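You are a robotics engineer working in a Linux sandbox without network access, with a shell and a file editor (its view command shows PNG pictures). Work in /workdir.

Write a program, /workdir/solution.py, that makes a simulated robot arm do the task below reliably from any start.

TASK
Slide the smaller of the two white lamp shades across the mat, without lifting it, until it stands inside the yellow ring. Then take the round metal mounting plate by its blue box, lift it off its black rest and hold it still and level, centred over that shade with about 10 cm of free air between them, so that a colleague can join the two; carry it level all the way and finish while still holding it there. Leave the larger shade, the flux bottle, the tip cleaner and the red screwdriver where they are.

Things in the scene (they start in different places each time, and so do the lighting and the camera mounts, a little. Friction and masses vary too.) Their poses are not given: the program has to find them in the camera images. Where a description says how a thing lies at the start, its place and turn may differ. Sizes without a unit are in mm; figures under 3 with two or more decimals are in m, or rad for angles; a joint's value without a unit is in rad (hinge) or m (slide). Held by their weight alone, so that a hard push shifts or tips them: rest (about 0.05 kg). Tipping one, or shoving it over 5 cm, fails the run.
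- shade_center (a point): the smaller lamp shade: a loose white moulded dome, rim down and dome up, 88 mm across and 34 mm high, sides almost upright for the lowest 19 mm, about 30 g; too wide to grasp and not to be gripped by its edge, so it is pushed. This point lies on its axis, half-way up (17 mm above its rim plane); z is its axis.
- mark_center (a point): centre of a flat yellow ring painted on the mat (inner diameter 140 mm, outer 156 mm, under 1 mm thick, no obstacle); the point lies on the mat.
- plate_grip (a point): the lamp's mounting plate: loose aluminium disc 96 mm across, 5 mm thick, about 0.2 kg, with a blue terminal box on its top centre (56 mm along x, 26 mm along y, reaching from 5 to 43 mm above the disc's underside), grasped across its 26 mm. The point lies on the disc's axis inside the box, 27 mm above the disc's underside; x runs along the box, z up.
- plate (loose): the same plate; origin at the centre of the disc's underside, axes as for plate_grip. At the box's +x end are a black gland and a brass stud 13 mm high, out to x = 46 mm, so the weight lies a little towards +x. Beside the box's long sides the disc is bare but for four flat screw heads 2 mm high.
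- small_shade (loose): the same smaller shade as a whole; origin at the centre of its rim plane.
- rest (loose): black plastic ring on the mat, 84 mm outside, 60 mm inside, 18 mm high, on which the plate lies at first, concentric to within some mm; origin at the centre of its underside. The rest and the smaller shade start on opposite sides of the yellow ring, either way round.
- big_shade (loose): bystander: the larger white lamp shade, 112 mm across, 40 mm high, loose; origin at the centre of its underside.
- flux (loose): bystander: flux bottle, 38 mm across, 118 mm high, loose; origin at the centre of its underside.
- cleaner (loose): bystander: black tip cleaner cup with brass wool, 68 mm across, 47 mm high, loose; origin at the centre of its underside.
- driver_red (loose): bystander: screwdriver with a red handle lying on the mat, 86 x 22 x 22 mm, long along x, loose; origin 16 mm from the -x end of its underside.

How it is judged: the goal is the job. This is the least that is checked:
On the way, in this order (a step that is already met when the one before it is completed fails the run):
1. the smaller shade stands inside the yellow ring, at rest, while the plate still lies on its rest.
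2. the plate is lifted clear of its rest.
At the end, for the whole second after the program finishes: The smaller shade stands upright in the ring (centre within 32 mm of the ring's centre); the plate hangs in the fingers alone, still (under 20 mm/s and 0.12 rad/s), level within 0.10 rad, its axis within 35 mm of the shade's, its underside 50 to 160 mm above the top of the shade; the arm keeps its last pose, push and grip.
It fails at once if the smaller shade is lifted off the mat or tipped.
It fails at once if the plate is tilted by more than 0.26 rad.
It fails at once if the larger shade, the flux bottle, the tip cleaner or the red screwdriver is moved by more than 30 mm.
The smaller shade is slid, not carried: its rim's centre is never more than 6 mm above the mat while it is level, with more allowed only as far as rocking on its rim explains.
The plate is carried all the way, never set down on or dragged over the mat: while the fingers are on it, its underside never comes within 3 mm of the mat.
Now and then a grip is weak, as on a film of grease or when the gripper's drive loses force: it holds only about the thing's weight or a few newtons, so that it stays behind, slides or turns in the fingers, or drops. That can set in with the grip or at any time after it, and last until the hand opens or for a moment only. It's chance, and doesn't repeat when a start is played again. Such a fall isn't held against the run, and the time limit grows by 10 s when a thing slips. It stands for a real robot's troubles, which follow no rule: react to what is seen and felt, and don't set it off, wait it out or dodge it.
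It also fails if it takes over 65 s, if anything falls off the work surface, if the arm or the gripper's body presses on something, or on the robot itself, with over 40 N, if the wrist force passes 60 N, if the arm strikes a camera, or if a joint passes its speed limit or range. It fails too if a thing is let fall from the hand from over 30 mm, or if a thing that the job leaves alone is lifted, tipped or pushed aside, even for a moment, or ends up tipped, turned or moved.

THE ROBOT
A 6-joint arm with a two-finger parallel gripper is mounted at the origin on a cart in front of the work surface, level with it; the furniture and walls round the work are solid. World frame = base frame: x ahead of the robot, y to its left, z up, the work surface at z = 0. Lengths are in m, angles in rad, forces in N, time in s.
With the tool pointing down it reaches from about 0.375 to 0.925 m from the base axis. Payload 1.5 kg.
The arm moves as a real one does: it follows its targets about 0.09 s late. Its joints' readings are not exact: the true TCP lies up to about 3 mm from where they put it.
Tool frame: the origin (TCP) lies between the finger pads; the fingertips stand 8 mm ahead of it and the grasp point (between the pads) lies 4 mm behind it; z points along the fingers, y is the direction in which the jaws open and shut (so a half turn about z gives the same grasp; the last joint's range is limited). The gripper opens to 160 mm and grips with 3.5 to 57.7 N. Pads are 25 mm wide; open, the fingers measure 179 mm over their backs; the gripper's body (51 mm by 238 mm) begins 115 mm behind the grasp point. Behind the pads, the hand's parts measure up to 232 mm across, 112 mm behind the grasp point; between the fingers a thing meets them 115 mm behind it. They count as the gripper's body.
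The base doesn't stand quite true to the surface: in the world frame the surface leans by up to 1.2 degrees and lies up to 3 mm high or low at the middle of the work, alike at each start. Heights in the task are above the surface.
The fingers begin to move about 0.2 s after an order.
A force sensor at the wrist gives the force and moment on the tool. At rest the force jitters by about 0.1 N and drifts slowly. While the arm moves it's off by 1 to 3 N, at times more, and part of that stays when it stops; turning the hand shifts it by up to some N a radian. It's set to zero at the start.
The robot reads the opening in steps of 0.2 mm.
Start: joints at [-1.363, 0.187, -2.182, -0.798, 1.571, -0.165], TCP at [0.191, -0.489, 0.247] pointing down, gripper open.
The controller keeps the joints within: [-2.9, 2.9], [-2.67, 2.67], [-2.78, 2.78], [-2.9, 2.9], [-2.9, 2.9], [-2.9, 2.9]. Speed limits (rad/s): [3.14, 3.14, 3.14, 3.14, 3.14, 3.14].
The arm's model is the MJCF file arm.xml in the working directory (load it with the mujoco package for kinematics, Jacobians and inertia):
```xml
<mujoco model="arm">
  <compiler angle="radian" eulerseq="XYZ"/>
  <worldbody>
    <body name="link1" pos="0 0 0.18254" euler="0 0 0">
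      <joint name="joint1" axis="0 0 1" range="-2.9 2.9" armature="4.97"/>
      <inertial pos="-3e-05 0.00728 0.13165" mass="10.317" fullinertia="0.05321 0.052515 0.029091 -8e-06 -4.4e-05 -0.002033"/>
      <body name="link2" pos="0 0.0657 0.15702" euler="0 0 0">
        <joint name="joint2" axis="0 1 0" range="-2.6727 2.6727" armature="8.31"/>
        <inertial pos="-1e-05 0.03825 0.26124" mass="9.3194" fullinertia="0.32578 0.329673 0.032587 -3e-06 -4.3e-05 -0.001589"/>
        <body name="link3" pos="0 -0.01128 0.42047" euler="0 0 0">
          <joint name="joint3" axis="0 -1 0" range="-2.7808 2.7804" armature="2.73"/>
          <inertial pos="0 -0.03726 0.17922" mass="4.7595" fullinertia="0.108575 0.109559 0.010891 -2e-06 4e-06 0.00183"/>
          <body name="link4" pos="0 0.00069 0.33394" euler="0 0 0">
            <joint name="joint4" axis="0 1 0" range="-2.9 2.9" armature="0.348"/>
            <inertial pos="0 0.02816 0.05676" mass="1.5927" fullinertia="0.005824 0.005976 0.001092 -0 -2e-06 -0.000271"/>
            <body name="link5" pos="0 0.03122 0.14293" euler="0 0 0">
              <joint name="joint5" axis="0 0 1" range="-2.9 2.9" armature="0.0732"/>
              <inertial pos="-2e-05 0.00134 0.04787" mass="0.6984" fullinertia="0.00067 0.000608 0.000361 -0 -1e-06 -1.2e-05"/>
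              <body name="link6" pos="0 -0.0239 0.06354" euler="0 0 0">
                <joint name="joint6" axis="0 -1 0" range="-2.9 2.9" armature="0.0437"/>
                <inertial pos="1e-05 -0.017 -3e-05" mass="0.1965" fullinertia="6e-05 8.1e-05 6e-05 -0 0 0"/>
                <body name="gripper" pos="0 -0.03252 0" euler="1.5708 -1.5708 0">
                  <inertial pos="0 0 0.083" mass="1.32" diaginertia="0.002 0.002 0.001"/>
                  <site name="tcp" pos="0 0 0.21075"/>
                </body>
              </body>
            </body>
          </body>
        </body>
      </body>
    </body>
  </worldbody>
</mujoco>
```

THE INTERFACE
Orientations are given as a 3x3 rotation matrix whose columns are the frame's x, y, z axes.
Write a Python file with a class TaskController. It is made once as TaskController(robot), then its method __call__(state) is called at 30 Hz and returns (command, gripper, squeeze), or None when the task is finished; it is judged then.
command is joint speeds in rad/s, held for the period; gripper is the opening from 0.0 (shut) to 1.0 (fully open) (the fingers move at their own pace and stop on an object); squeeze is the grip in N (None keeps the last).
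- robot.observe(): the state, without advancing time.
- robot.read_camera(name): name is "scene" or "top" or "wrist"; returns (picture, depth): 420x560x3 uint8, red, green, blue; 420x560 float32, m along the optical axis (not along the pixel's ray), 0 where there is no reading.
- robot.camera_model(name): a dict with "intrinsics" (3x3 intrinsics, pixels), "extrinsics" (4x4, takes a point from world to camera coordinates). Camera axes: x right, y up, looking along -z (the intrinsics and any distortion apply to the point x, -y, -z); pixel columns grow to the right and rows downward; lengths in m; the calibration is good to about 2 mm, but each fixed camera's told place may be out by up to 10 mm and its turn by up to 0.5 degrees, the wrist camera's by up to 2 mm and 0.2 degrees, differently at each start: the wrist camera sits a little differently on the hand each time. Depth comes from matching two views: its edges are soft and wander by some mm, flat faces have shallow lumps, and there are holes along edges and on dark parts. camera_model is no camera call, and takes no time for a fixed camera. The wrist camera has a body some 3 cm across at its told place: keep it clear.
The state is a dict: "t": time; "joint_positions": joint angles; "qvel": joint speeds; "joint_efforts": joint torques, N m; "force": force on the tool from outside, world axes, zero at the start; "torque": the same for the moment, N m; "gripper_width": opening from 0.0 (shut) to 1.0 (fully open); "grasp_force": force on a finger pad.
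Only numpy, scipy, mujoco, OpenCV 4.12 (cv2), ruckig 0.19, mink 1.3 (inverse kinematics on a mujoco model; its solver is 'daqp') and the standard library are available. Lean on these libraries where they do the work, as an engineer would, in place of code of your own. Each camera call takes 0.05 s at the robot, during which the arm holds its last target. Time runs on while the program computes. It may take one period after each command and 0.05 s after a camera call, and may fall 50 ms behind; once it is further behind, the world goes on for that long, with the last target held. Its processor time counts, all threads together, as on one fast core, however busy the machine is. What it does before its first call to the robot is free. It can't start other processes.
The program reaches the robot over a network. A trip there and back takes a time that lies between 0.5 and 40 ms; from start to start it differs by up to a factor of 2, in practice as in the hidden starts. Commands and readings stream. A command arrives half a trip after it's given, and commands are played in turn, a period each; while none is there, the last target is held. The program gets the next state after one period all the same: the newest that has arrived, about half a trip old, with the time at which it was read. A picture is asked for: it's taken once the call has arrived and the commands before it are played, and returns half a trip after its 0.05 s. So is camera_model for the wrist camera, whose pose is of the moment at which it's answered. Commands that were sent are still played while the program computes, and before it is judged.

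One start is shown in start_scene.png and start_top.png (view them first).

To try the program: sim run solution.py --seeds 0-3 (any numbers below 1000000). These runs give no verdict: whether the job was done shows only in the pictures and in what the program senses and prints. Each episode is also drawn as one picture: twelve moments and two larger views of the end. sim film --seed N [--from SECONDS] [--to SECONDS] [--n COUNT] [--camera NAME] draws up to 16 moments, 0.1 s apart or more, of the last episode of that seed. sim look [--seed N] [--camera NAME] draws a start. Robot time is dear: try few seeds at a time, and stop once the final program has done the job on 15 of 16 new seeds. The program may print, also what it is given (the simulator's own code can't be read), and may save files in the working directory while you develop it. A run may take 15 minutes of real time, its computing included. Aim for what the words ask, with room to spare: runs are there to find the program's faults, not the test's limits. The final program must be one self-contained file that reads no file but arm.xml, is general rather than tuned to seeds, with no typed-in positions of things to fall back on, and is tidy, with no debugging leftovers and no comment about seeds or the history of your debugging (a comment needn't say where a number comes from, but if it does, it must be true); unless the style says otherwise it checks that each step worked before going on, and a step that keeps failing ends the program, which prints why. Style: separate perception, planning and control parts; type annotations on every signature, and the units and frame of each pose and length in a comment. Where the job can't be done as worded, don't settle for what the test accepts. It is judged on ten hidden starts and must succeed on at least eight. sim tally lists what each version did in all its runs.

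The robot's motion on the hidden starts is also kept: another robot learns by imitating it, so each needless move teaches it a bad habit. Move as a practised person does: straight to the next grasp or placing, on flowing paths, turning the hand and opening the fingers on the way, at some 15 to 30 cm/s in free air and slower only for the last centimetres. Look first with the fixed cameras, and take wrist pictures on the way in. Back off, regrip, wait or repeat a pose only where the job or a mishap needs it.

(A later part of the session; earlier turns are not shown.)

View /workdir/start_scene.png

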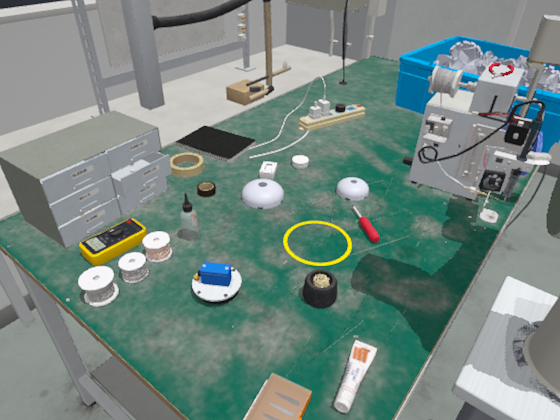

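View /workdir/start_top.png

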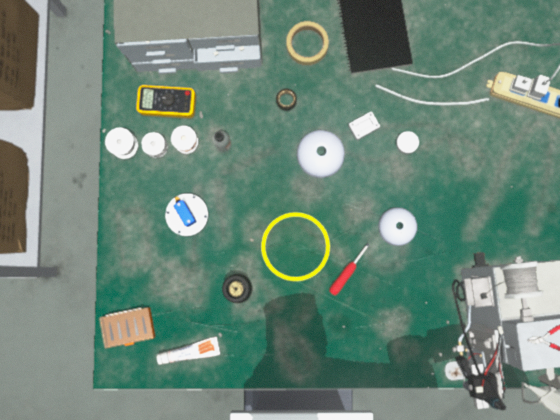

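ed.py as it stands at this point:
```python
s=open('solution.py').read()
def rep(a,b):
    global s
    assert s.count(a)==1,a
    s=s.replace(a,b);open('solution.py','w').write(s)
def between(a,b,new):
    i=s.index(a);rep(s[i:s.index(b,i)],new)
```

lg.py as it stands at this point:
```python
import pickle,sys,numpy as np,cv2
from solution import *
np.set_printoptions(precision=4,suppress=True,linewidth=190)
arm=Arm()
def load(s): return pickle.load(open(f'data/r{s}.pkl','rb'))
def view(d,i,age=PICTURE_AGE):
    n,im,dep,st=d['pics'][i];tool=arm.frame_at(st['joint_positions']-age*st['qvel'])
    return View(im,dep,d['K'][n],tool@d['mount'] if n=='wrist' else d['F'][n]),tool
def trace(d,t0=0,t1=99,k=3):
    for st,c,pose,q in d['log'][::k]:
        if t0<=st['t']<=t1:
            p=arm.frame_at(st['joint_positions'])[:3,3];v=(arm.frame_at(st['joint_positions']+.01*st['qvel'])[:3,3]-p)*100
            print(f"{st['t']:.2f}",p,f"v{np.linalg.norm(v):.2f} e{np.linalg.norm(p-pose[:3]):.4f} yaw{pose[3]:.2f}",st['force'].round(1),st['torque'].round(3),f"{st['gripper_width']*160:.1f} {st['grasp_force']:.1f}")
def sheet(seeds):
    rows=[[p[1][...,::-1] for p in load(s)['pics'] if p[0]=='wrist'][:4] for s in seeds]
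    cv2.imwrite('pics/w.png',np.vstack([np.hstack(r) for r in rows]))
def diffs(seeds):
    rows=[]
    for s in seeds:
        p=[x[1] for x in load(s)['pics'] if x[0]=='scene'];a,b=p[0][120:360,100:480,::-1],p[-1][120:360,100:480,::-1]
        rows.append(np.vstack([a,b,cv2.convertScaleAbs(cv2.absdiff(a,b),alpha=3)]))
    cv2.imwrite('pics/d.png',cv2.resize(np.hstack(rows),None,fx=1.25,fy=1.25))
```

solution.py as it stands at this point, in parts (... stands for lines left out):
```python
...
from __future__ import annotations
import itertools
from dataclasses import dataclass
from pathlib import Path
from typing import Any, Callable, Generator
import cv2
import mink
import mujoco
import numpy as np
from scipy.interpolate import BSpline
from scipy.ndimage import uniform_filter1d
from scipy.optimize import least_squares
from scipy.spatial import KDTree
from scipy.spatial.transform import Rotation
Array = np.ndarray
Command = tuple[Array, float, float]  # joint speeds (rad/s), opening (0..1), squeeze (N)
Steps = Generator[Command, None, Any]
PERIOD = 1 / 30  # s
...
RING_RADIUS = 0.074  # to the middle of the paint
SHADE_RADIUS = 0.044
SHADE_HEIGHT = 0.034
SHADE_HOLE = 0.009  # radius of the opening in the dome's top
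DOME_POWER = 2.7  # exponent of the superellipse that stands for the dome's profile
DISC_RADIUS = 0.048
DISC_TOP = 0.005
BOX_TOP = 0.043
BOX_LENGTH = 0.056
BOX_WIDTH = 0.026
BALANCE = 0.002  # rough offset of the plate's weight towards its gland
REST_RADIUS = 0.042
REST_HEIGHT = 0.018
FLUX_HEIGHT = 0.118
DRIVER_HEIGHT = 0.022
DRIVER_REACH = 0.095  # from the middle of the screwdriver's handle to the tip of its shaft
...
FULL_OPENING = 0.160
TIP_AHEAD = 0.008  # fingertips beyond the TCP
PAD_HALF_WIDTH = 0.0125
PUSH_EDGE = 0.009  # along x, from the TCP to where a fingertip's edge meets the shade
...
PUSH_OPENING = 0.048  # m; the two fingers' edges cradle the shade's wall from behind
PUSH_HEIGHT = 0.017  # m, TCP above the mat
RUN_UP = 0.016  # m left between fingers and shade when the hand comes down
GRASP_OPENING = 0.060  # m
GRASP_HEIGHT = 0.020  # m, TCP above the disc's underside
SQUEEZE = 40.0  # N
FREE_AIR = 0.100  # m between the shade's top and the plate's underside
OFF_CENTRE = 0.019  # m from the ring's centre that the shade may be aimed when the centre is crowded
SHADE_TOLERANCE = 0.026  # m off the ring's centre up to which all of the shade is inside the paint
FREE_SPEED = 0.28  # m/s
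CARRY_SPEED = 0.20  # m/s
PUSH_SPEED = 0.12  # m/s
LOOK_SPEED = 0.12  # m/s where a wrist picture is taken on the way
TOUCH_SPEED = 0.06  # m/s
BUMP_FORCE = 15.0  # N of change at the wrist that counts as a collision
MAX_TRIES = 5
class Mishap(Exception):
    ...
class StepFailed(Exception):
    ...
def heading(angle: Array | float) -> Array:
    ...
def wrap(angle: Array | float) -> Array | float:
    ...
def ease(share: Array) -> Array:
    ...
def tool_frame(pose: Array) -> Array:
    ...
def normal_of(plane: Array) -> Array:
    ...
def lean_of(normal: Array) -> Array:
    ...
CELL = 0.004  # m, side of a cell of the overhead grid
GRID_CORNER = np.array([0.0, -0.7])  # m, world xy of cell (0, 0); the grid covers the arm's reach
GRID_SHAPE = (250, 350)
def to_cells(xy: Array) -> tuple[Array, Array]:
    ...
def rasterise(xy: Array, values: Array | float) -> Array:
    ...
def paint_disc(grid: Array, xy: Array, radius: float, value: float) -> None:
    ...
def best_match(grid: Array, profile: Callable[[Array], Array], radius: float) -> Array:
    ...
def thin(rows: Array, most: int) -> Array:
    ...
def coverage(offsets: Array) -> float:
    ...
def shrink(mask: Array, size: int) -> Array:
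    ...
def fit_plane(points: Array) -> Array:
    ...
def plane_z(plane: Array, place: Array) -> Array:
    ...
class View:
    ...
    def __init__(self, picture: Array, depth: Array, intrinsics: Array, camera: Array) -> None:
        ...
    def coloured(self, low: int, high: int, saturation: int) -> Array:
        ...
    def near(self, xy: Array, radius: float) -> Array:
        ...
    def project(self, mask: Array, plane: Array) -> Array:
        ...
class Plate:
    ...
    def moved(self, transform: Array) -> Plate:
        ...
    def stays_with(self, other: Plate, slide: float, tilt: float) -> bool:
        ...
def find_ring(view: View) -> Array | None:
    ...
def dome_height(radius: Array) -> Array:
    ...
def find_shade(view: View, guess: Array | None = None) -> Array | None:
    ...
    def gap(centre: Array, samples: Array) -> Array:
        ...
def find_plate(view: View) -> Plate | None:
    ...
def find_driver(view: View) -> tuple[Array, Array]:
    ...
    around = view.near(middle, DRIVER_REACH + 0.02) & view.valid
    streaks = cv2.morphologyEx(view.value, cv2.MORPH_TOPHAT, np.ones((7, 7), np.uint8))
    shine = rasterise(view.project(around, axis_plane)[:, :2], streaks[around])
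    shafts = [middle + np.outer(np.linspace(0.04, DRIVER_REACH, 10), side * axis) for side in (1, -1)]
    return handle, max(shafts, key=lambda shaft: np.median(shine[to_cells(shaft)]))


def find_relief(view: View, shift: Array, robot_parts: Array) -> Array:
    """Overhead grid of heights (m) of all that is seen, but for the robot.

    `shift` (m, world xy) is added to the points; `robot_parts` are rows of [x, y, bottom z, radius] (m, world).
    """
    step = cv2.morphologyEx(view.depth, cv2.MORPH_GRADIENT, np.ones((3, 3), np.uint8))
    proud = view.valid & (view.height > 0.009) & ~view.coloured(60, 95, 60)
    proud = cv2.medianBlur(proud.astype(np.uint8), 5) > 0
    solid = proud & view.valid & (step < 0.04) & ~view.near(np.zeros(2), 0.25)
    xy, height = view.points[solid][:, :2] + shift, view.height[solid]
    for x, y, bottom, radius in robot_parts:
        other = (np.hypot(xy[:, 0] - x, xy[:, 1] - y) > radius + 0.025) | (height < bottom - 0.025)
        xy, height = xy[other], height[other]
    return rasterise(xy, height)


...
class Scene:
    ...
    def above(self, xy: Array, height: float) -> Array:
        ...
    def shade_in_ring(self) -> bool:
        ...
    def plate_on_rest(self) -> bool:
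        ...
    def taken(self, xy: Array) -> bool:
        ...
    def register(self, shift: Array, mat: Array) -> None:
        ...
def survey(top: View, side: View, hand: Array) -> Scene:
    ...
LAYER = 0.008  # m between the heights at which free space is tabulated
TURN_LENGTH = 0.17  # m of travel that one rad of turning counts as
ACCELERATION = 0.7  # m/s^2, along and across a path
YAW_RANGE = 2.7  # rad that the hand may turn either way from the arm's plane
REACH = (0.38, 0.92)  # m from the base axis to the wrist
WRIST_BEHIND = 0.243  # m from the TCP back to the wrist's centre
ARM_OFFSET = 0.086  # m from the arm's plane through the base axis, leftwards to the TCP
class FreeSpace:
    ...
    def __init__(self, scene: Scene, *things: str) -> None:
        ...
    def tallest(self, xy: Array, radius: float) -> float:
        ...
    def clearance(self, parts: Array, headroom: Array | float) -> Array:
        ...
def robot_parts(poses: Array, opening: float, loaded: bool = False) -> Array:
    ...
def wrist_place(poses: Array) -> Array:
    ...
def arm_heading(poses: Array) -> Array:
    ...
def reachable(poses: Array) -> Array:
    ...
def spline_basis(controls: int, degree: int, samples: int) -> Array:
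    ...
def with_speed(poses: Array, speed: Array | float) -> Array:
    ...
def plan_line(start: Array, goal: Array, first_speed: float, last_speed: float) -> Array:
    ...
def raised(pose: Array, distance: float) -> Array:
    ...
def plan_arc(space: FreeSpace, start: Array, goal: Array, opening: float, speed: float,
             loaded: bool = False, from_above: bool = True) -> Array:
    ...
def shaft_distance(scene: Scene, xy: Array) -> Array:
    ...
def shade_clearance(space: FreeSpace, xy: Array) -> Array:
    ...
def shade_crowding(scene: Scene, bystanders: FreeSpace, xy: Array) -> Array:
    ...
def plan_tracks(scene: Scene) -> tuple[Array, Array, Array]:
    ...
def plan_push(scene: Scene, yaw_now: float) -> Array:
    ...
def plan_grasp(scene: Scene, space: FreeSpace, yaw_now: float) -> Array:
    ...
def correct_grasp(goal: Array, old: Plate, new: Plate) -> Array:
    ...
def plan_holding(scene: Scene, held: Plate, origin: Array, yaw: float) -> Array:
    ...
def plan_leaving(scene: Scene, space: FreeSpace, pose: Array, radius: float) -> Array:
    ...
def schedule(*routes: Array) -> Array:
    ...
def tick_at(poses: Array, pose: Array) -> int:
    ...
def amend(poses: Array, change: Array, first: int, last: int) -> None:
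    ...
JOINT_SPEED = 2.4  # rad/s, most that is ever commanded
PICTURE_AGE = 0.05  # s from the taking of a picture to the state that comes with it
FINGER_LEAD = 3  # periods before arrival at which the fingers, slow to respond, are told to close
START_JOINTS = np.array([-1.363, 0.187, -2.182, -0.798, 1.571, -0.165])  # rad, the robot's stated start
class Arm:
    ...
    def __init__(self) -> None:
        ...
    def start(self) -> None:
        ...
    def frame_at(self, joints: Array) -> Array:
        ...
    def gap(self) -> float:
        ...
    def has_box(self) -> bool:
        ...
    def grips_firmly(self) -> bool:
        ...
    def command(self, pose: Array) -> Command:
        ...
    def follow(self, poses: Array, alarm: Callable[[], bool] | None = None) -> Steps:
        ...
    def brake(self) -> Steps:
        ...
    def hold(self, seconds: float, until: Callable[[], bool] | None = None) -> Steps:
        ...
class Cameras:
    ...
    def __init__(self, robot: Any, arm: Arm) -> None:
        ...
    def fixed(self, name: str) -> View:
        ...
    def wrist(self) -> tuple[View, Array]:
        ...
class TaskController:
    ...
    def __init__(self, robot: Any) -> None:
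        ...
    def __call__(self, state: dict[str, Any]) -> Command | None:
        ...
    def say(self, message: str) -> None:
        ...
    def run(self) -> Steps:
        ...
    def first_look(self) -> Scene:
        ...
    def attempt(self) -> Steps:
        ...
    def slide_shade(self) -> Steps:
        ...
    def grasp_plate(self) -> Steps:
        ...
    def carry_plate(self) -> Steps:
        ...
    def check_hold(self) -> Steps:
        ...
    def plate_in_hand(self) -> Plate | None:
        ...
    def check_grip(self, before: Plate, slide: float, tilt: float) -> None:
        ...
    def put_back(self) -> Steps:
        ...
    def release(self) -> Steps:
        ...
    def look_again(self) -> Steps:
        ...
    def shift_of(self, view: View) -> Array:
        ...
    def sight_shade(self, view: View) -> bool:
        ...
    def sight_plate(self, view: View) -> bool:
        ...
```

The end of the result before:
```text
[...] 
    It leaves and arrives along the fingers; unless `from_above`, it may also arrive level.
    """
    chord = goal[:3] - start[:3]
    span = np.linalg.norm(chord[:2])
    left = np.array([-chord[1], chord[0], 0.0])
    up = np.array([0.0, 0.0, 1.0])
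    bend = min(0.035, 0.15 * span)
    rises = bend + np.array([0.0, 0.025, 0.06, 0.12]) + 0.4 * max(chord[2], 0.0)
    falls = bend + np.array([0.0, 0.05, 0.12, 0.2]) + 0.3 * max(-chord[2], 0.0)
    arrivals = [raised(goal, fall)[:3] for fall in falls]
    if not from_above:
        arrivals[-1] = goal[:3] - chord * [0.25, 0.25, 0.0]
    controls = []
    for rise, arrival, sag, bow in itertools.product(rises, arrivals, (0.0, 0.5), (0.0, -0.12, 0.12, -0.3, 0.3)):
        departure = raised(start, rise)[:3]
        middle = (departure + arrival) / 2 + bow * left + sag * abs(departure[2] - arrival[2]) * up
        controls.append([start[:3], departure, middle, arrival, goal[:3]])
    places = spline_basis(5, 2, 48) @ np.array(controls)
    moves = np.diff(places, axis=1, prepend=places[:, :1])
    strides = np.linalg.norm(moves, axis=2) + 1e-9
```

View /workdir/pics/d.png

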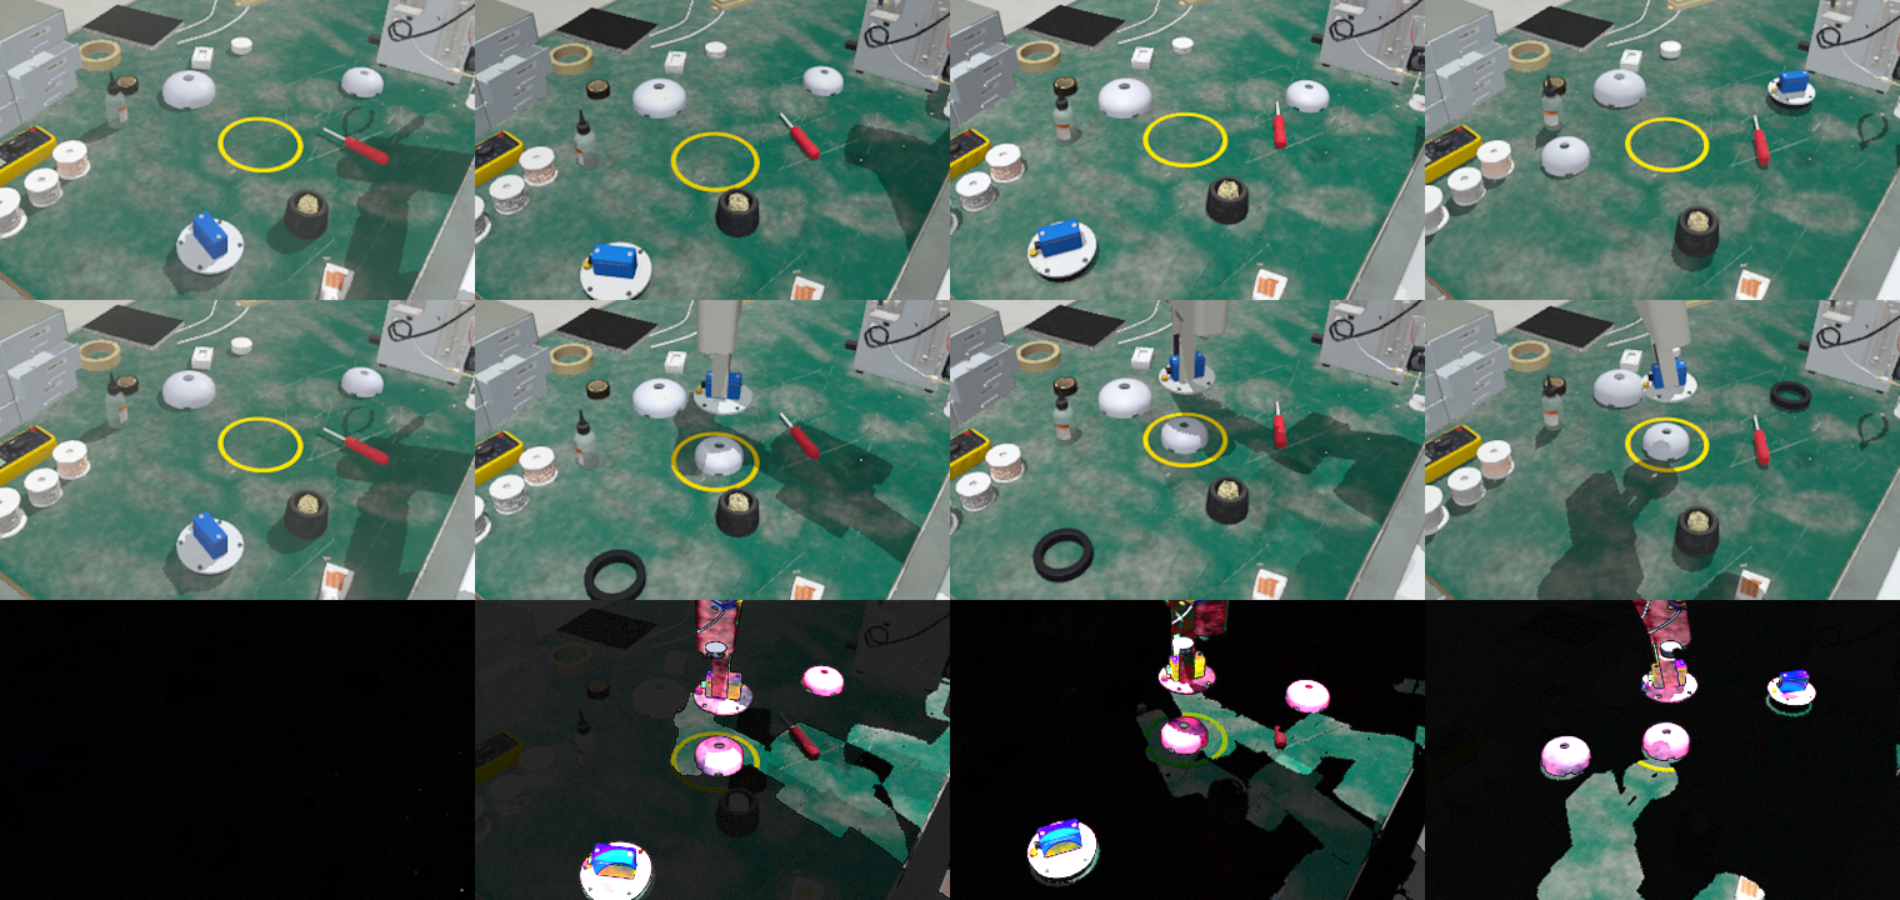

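```bash
cd /workdir; python -c "
from lg import *
d=load(177);arm.state=d['log'][0][0];arm.start();V=[view(d,i)[0] for i in(0,1)]
sc=survey(*V,arm.pose);print(sc.shade,sc.clutter_shift,V[1].mat,V[0].mat)
i,j=to_cells(sc.shade-sc.clutter_shift);pa=robot_parts(arm.pose,.16)
f=lambda c:(c[i-50:i+16,j-39:j+3].reshape(22,3,14,3).max((1,3))*100).astype(int)[::-1,::-1]
print(np.hstack([f(find_relief(V[0],np.zeros(2),pa)),-np.ones((22,1),int),f(find_relief(V[1],-2*sc.clutter_shift,pa))]))
"
```

```text
[ 0.4712 -0.28  ] [-0.0028 -0.0003] [-0.0204 -0.0022  0.0153] [-0.0107 -0.0074  0.0014]
[[ 0  0  0  0  0  0  0  0  0  0  0  0  0  0 -1  0  0  0  0  0  0  0  0  0  0  0  0  0  0]
 [ 2  2  1  0  0  0  0  0  0  0  0  5  0  0 -1  1  0  0  0  0  0  0  0  0  0  5  0  0  0]
 [ 3  3  3  1  0  0  0  0  0  4  6  6  0  0 -1  2  2  0  0  0  0  0  0  0  5  5  0  0  0]
 [ 4  4  3  2  0  0  0  0  0 30 29  6  0  0 -1  3  2  2  0  0  0  0 29 29  6  0  0  0  0]
 [ 3  4  4  3  2  0  0 20 30 31 31 31 30  0 -1  0  2  2  2  0  0  0 30 31 31 23 23 23 23]
 [ 3  3  4  3  2  0 20 21 30 31 31 31  0  0 -1  3  3  2  0  0 20 21 29 31 30 23 23 23 23]
 [ 3  3  3  3  1 21 22 21 30 31 31 31 30  0 -1  3  3  0  0 11 21 21 29 30 30 30 23 23 23]
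 [ 3  3  3  2  0 21 21 22 30 31 31 31 30  0 -1  3  2  1  0  0 21 21 23 30 31 23 23 24 23]
 [ 1  2  0  0  0 21 22 22 30 31 31 31 30  0 -1  2  2  1  0 10 21 21 28 30 31 29 24 23 23]
 [ 0  0  0  0  0 21 21 22 24 26 29 28 24 24 -1  0  0  0  0  0 21 21 23 23 23 23 23 23 23]
 [ 0  0  0  0  0 20 21 21 23 24 29 29 27 25 -1  0  0  0  0  0 11 20 22 23 23 29 23 23 23]
 [ 0  0  0  0  0  0  0  3 23 24 30 29 26 25 -1  0  0  0  0  0 12 12 18 23 29 29 23 23 23]
 [ 0  0  0  0  0  0  0  0 31 31 32 31 32 32 -1  0  0  0  0  0 13 12 23 31 31 31 31 31 32]
 [ 0  0  0  0  0  0  0  0 31 32 32 31 32 32 -1  0  0  0  0  0 13 13 12 31 31 31 31 32 32]
 [ 0  0  0  0  0  0  0  0 29 32 32 33 32 32 -1  0  0  0  0  0  0 16 20 31 31 32 32 32 31]
 [ 0  0  0  0  0  0  0 21 30 32 32 32 32 32 -1  0  0  0  0  0 17 18 24 30 31 31 31 31 32]
 [ 0  0  0  0  0  0 11 24 24 32 32 32 31 32 -1  0  0  0  0  0 18 18 25 30 31 31 31 31 31]
 [ 0  0  0  0  0  0  5 25 24 32 32 32 32 32 -1  0  0  0  0  0 20 20 25 29 31 31 31 31 31]
 [ 0  0  0  0  0 18 18 17 24 31 31 31 31 31 -1  0  0  0  0  0 21 22 25 28 31 31 31 31  0]
 [ 0  0  0  0  0  5 16 22 23  0  0  0  0 30 -1  0  0  0  0 12 22 24 22 21  0  0  0  0  0]
 [ 0  0  0  0 25 28 26 24 23  0  0  0  0  0 -1  0  0  0 25 26 26 21 21 19  0  0  0  0  0]
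 [ 0  0  0 25 26 28 27 25 24  0  0  0  0  0 -1  0  0  0 25 26 26 25 25  0  2  1  1  0  0]]
```

```bash
cd /workdir; python - <<'E'
from ed import *
if 'robot_parts: Array' in s:
    rep("robot_parts: Array","robot: Array");rep("`robot_parts` are rows","`robot` holds rows");rep("radius in robot_parts:","radius in robot:")
E
sim run solution.py --seeds 2000-2007 | tee f1.txt | grep -v drawn
cat > fd.py <<'E'
import sys,cv2,numpy as np
o=[]
for l in open(sys.argv[1]):
    if 'drawn' in l:
        im=cv2.imread(l.split()[-1]);a,b=im[:225,:300][55:195,40:280],im[450:675,900:][55:195,40:280]
        r=lambda x:cv2.resize(x,(456,266),interpolation=cv2.INTER_CUBIC)
        t=np.vstack([r(a),r(b),r(cv2.convertScaleAbs(cv2.absdiff(a,b),alpha=3))]);cv2.putText(t,l.split()[1],(5,22),0,.7,(0,0,255),2);o.append(t)
cv2.imwrite('pics/d.png',np.vstack([np.hstack(o[:4]),np.hstack(o[4:])]))
E
python fd.py f1.txt
```

View /workdir/pics/d.png

```text
seed 2000: ran (12.66 s, 0.24 s of it while the program computed)
  peaks (forces smoothed over 0.04 s; joint_speed as a share of its limit): {'wrist_N': 4.76, 'joint_speed': 0.37}
  printed:
     6.8 s  The shade stands 2 mm from the ring's centre.
    11.3 s  Done: the plate hangs 101 mm over the shade, 6 mm off its axis, tilted 0.003 rad.
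seed 2001: ran (16.4 s, 0.32 s of it while the program computed)
  peaks (forces smoothed over 0.04 s; joint_speed as a share of its limit): {'wrist_N': 4.88, 'joint_speed': 0.3}
  printed:
     8.0 s  The shade stands 5 mm from the ring's centre.
    11.2 s  Mishap: the grip went weak.
    15.1 s  Done: the plate hangs 100 mm over the shade, 5 mm off its axis, tilted 0.005 rad.
seed 2002: ran (13.41 s, 0.24 s of it while the program computed)
  peaks (forces smoothed over 0.04 s; joint_speed as a share of its limit): {'wrist_N': 4.53, 'joint_speed': 0.46}
  printed:
     6.9 s  The shade stands 3 mm from the ring's centre.
    12.1 s  Done: the plate hangs 100 mm over the shade, 3 mm off its axis, tilted 0.001 rad.
seed 2003: ran (14.36 s, 0.24 s of it while the program computed)
  peaks (forces smoothed over 0.04 s; joint_speed as a share of its limit): {'wrist_N': 5.2, 'joint_speed': 0.26}
  printed:
     8.4 s  The shade stands 3 mm from the ring's centre.
    13.1 s  Done: the plate hangs 100 mm over the shade, 1 mm off its axis, tilted 0.002 rad.
seed 2004: ran (12.62 s, 0.19 s of it while the program computed)
  peaks (forces smoothed over 0.04 s; joint_speed as a share of its limit): {'wrist_N': 5.04, 'joint_speed': 0.53}
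  printed:
     6.5 s  The shade stands 4 mm from the ring's centre.
    11.3 s  Done: the plate hangs 100 mm over the shade, 5 mm off its axis, tilted 0.008 rad.
seed 2005: ran (13.82 s, 0.25 s of it while the program computed)
  peaks (forces smoothed over 0.04 s; joint_speed as a share of its limit): {'wrist_N': 4.66, 'joint_speed': 0.42}
  printed:
     7.8 s  The shade stands 4 mm from the ring's centre.
    12.5 s  Done: the plate hangs 100 mm over the shade, 2 mm off its axis, tilted 0.002 rad.
seed 2006: ran (12.8 s, 0.22 s of it while the program computed)
  peaks (forces smoothed over 0.04 s; joint_speed as a share of its limit): {'wrist_N': 4.32, 'joint_speed': 0.28}
  printed:
     5.5 s  The shade stands 7 mm from the ring's centre.
    11.5 s  Done: the plate hangs 100 mm over the shade, 2 mm off its axis, tilted 0.001 rad.
seed 2007: ran (12.37 s, 0.24 s of it while the program computed)
  peaks (forces smoothed over 0.04 s; joint_speed as a share of its limit): {'wrist_N': 4.4, 'joint_speed': 0.42}
  printed:
     5.8 s  The shade stands 5 mm from the ring's centre.
    11.1 s  Done: the plate hangs 100 mm over the shade, 2 mm off its axis, tilted 0.002 rad.
8 run
```

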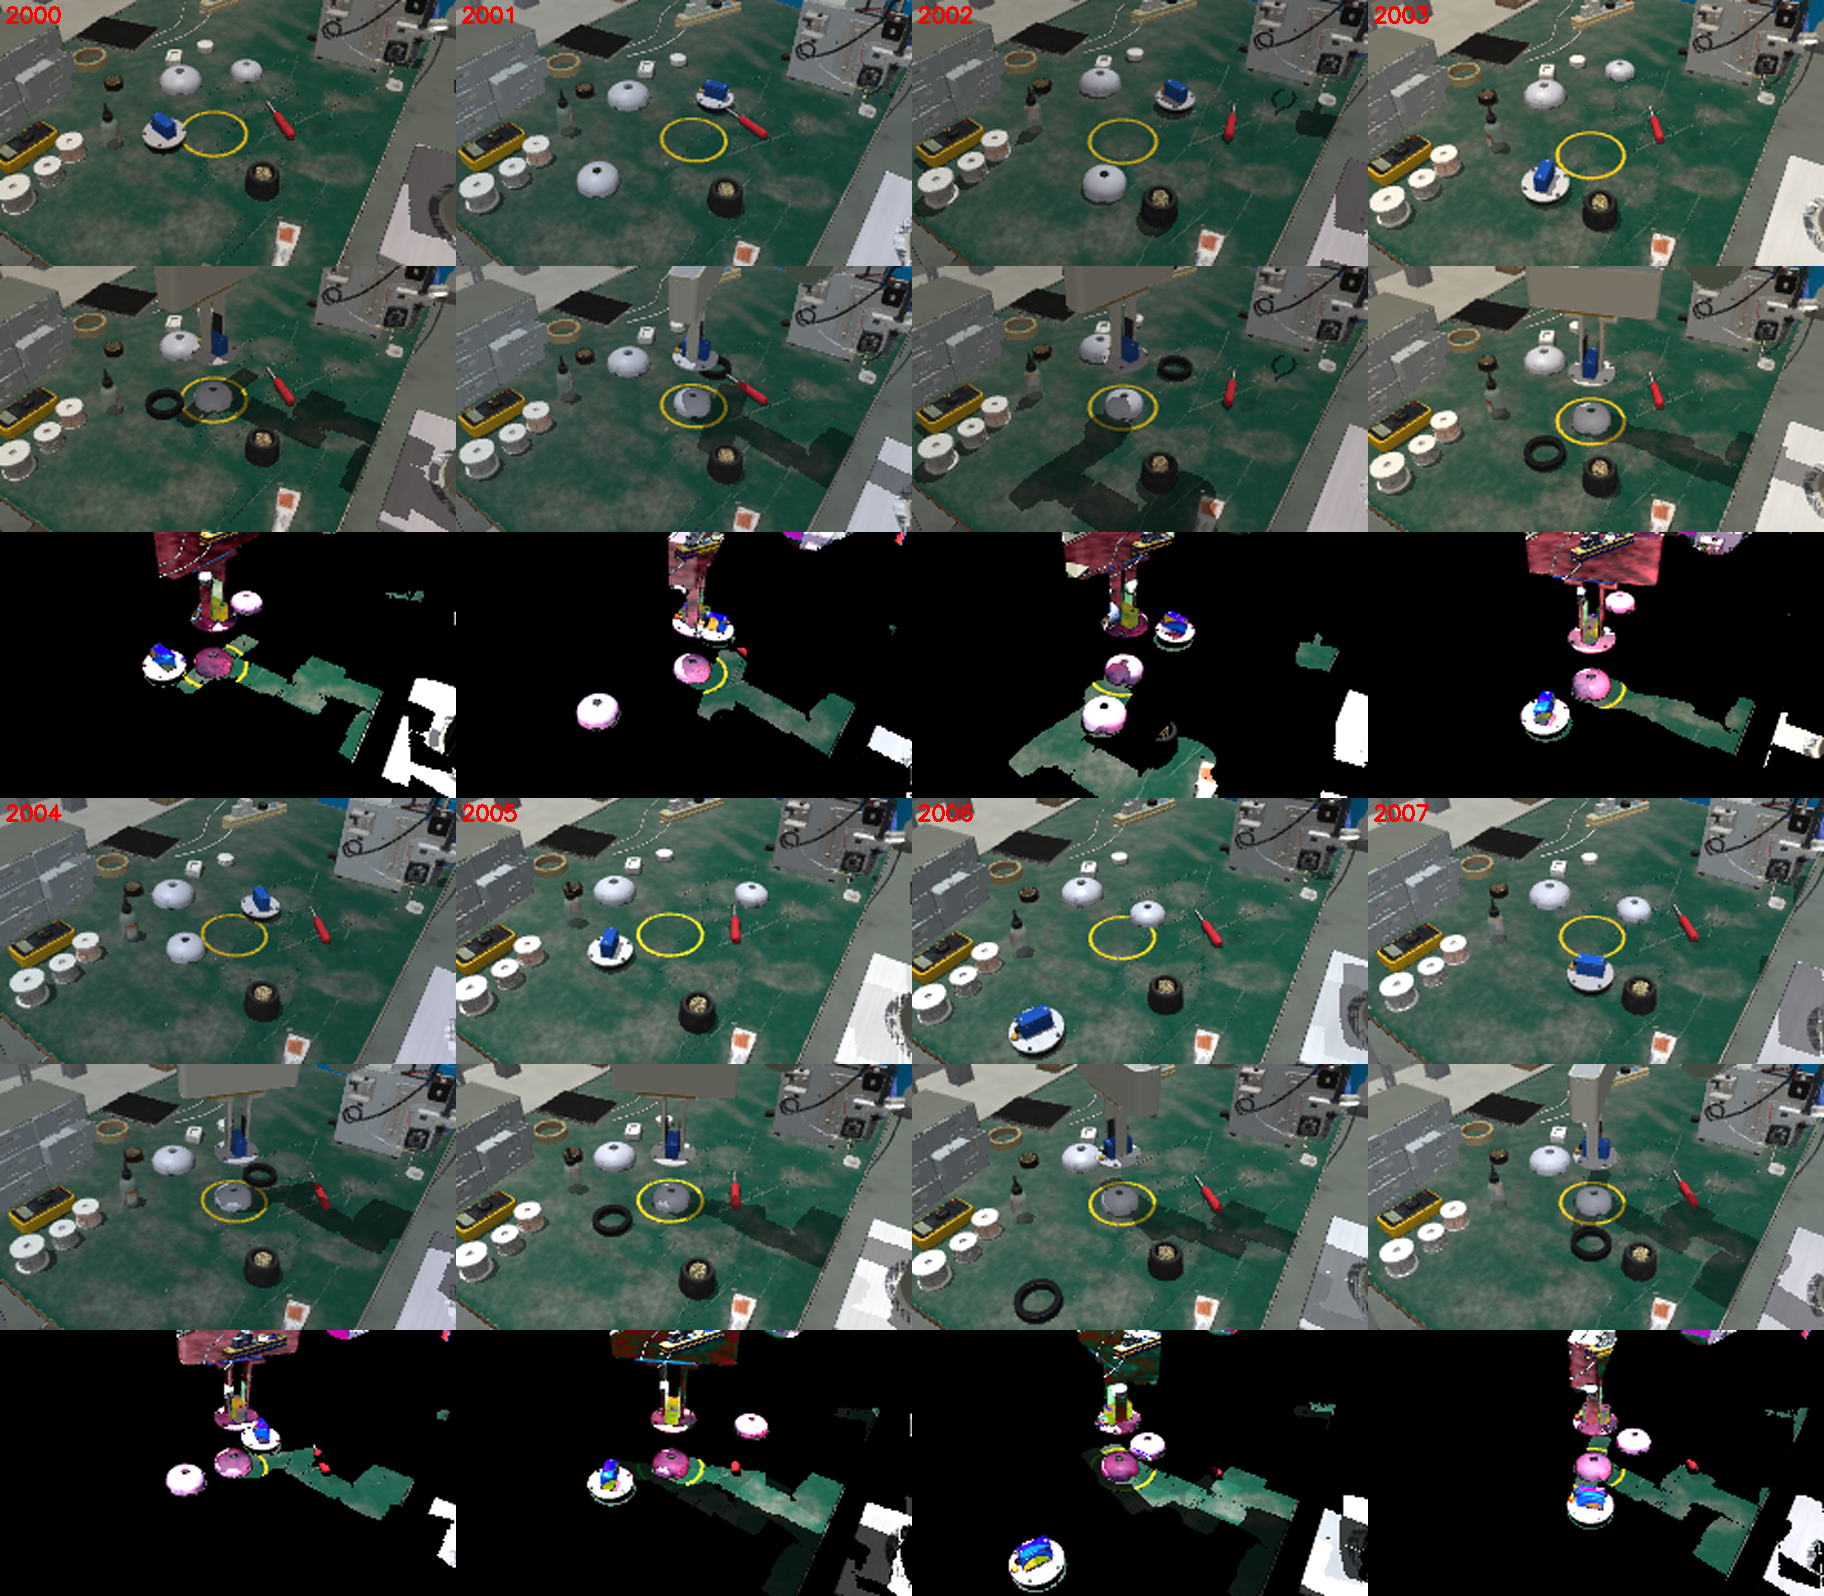

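```bash
cd /workdir; sim run solution.py --seeds 2008-2015 | tee f2.txt | grep -v drawn; python fd.py f2.txt; cp $(sim film --seed 2001 --from 5 --to 14 --n 16 | awk '/picture/{print $NF}') pics/z.png; sim tally | tail -30
```

View /workdir/pics/d.png

View /workdir/pics/z.png

```text
seed 2008: ran (15.94 s, 0.22 s of it while the program computed)
  peaks (forces smoothed over 0.04 s; joint_speed as a share of its limit): {'wrist_N': 5.11, 'joint_speed': 0.41}
  printed:
     8.6 s  The shade stands 5 mm from the ring's centre.
    14.6 s  Done: the plate hangs 100 mm over the shade, 4 mm off its axis, tilted 0.007 rad.
seed 2009: ran (13.61 s, 0.22 s of it while the program computed)
  peaks (forces smoothed over 0.04 s; joint_speed as a share of its limit): {'wrist_N': 5.09, 'joint_speed': 0.48}
  printed:
     7.5 s  The shade stands 7 mm from the ring's centre.
    12.3 s  Done: the plate hangs 100 mm over the shade, 3 mm off its axis, tilted 0.004 rad.
seed 2010: ran (13.13 s, 0.22 s of it while the program computed)
  peaks (forces smoothed over 0.04 s; joint_speed as a share of its limit): {'wrist_N': 4.8, 'joint_speed': 0.43}
  printed:
     6.1 s  The shade stands 1 mm from the ring's centre.
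    11.8 s  Done: the plate hangs 100 mm over the shade, 3 mm off its axis, tilted 0.000 rad.
seed 2011: ran (15.22 s, 0.23 s of it while the program computed)
  peaks (forces smoothed over 0.04 s; joint_speed as a share of its limit): {'wrist_N': 5.19, 'joint_speed': 0.41}
  printed:
     7.8 s  The shade stands 4 mm from the ring's centre.
    13.9 s  Done: the plate hangs 100 mm over the shade, 4 mm off its axis, tilted 0.003 rad.
seed 2012: ran (17.38 s, 0.22 s of it while the program computed)
  peaks (forces smoothed over 0.04 s; joint_speed as a share of its limit): {'wrist_N': 4.67, 'joint_speed': 0.45}
  printed:
    10.7 s  The shade stands 1 mm from the ring's centre.
    16.1 s  Done: the plate hangs 100 mm over the shade, 3 mm off its axis, tilted 0.002 rad.
seed 2013: ran (15.63 s, 0.21 s of it while the program computed)
  peaks (forces smoothed over 0.04 s; joint_speed as a share of its limit): {'wrist_N': 4.81, 'joint_speed': 0.49}
  printed:
     8.6 s  The shade stands 4 mm from the ring's centre.
    14.3 s  Done: the plate hangs 100 mm over the shade, 4 mm off its axis, tilted 0.005 rad.
seed 2014: ran (12.95 s, 0.26 s of it while the program computed)
  peaks (forces smoothed over 0.04 s; joint_speed as a share of its limit): {'wrist_N': 4.59, 'joint_speed': 0.27}
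  printed:
     5.8 s  The shade stands 3 mm from the ring's centre.
    11.6 s  Done: the plate hangs 101 mm over the shade, 2 mm off its axis, tilted 0.004 rad.
seed 2015: ran (12.42 s, 0.22 s of it while the program computed)
  peaks (forces smoothed over 0.04 s; joint_speed as a share of its limit): {'wrist_N': 5.09, 'joint_speed': 0.52}
  printed:
     6.3 s  The shade stands 8 mm from the ring's centre.
    11.1 s  Done: the plate hangs 100 mm over the shade, 3 mm off its axis, tilted 0.002 rad.
8 run
version 1, probe.py: 20 runs, on seeds 0-7,59,79,137,142,180,184,195,202,207,221,247,1004; peak wrist force 0 N, highest fall 0 mm, largest shift of a thing to be left alone 0 mm
version 2, dev.py: 3 runs, on seeds 5-7; peak wrist force 7 N, highest fall 0 mm, largest shift of a thing to be left alone 0 mm
version 3, dev.py: 4 runs, on seeds 8-9,12,36; peak wrist force 5 N, highest fall 0 mm, largest shift of a thing to be left alone 0 mm
version 4, dev.py: 1 runs, on seeds 0; peak wrist force 5 N, highest fall 0 mm, largest shift of a thing to be left alone 0 mm
version 5, dev.py: 1 runs, on seeds 4; peak wrist force 5 N, highest fall 82 mm, largest shift of a thing to be left alone 0 mm
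version 6, dev.py: 1 runs, on seeds 1; peak wrist force 5 N, highest fall 86 mm, largest shift of a thing to be left alone 1 mm
version 7, dev.py: 1 runs, on seeds 3; peak wrist force 5 N, highest fall 82 mm, largest shift of a thing to be left alone 0 mm
version 8, solution.py: 8 runs, on seeds 1000-1007; peak wrist force 5 N, highest fall 0 mm, largest shift of a thing to be left alone 62 mm
version 9, dev.py: 3 runs, on seeds 1003-1005; peak wrist force 5 N, highest fall 0 mm, largest shift of a thing to be left alone 62 mm
version 10, dev.py: 6 runs, on seeds 79,180,207,247,1003-1004; peak wrist force 61 N, highest fall 0 mm, largest shift of a thing to be left alone 0 mm
version 11, dev.py: 4 runs, on seeds 62,137,177,223; peak wrist force 5 N, highest fall 0 mm, largest shift of a thing to be left alone 0 mm
version 12, solution.py as it stands: 16 runs, on seeds 2000-2015; peak wrist force 5 N, highest fall 0 mm, largest shift of a thing to be left alone 0 mm
```

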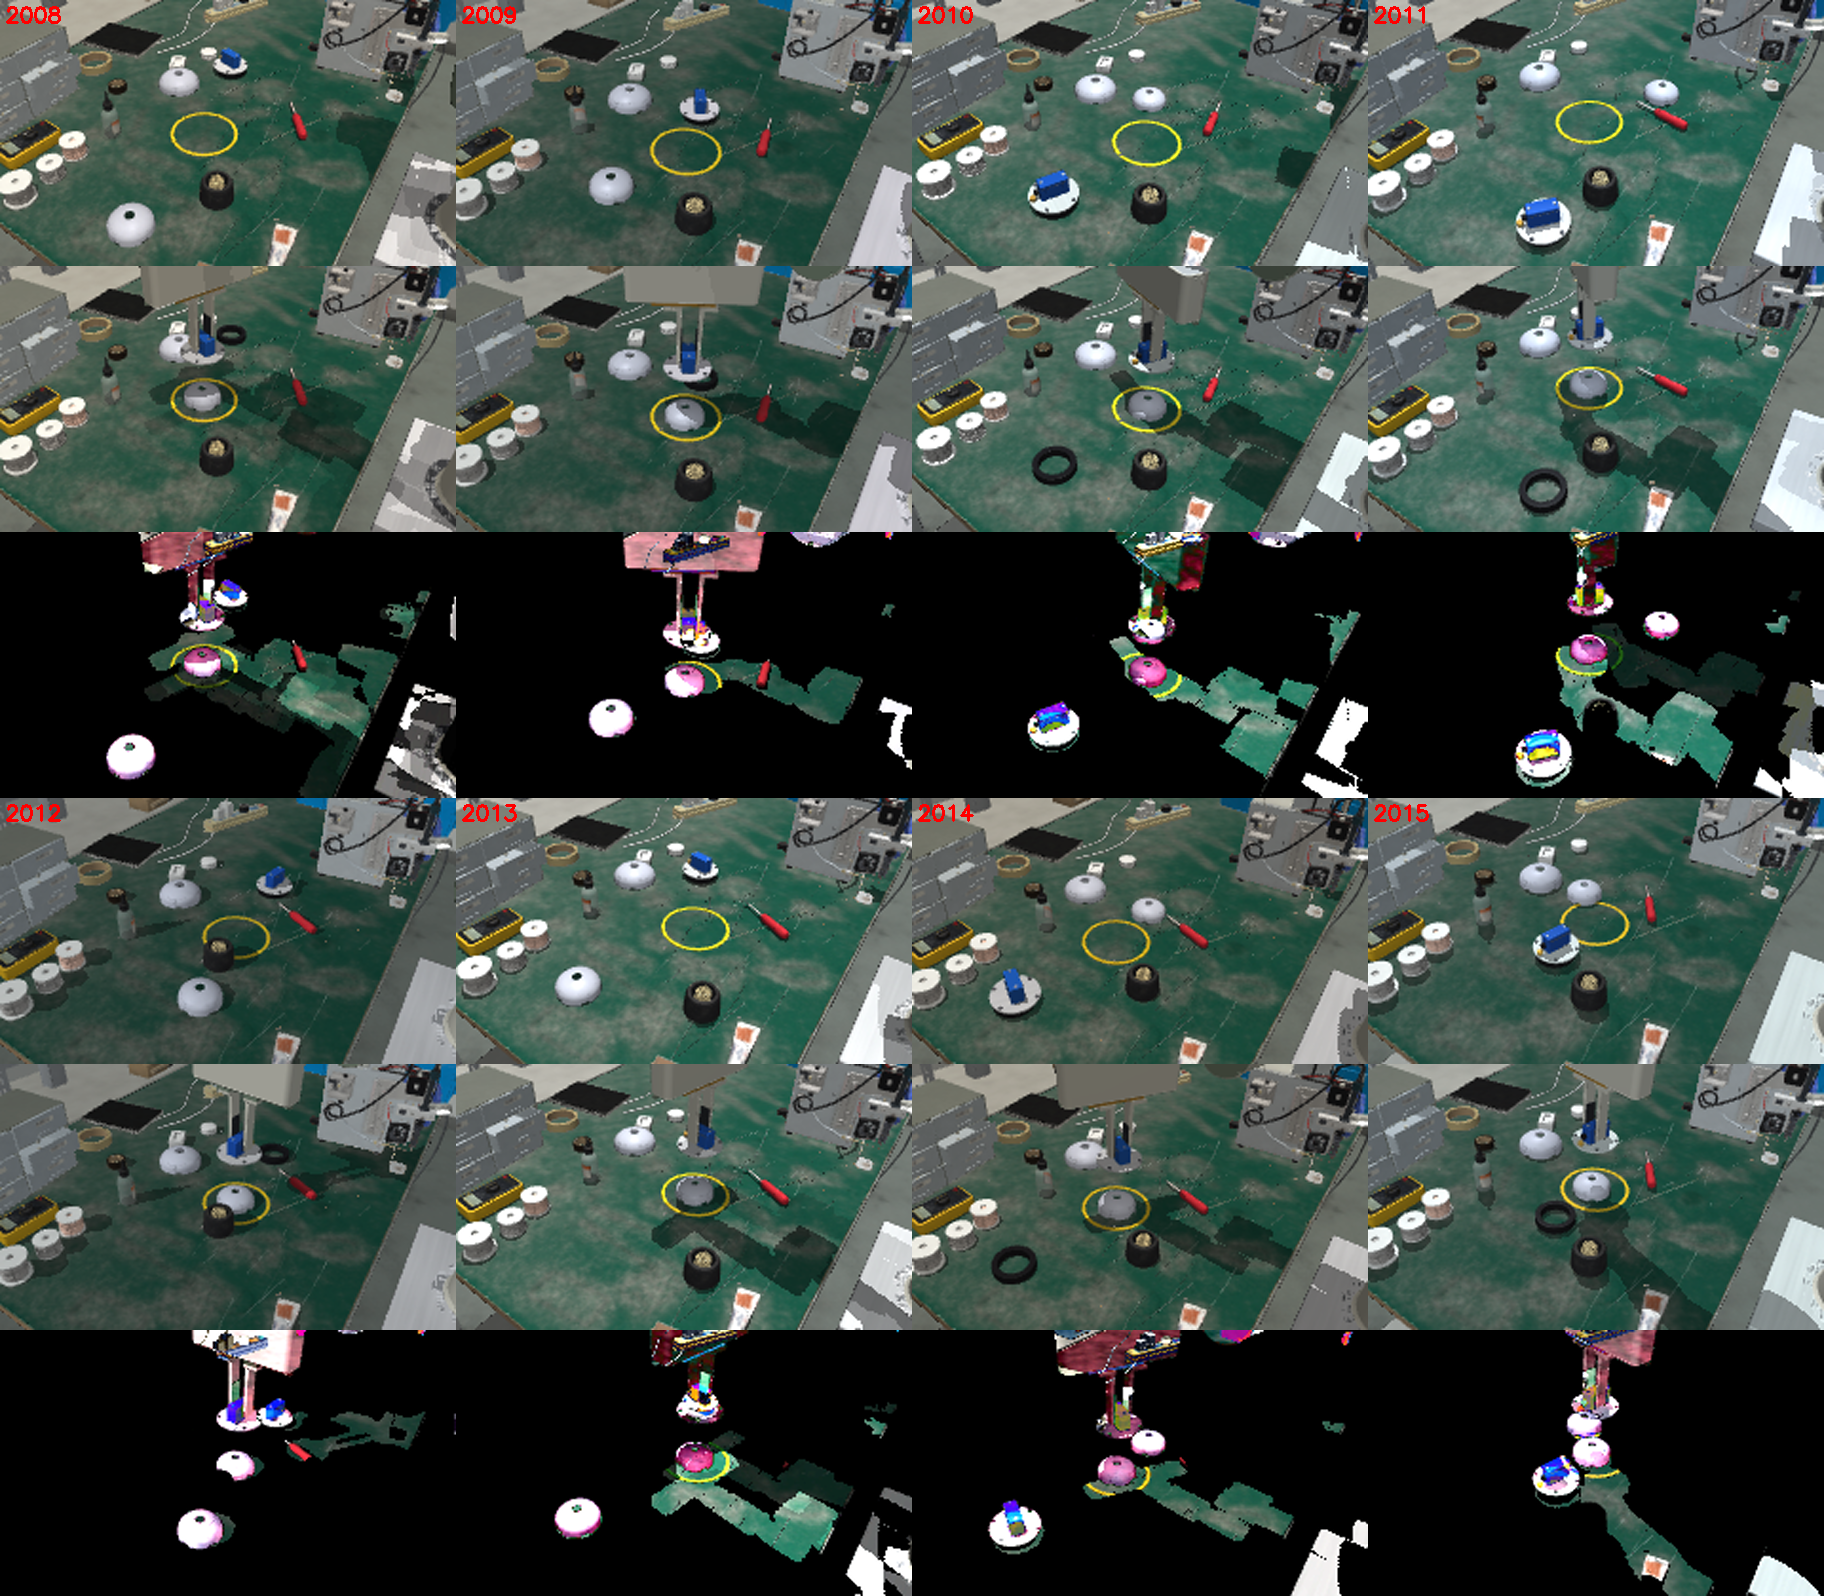

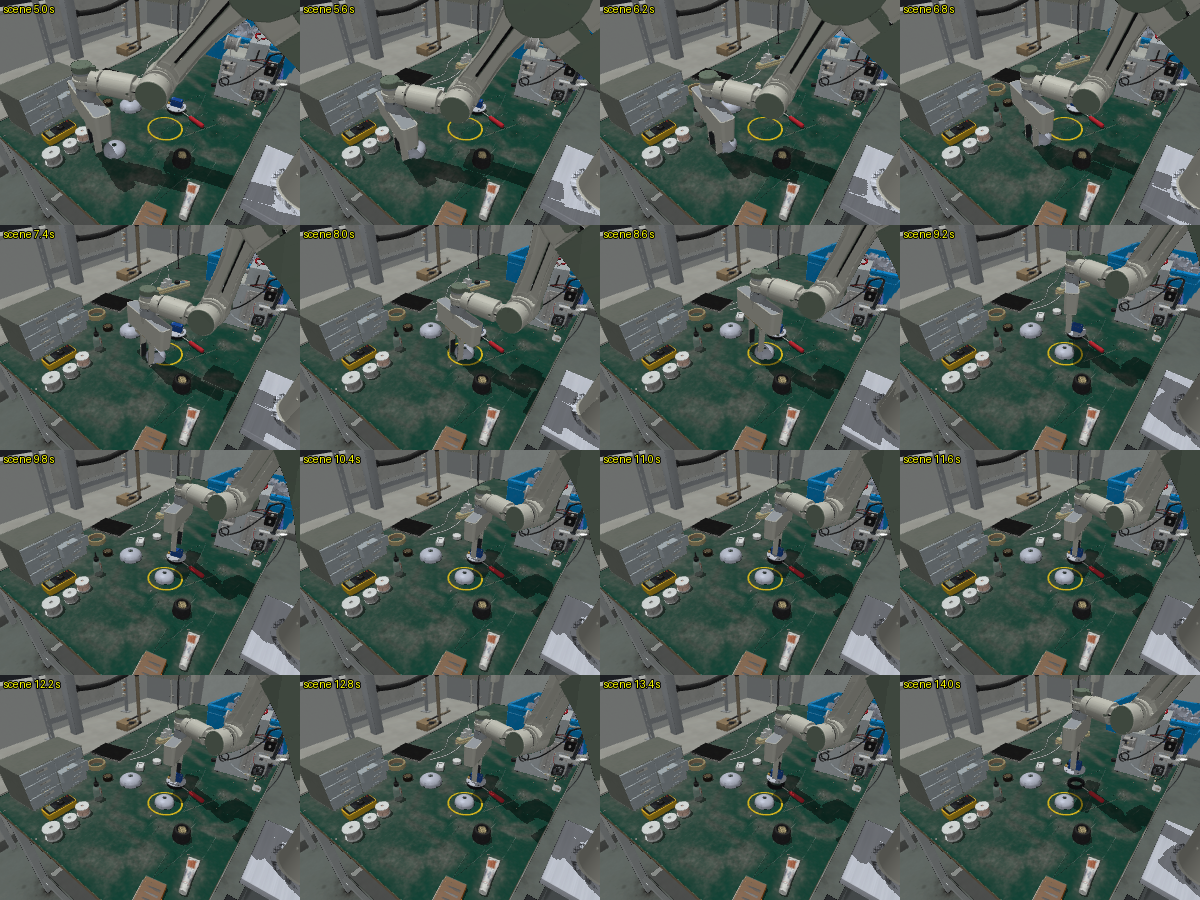

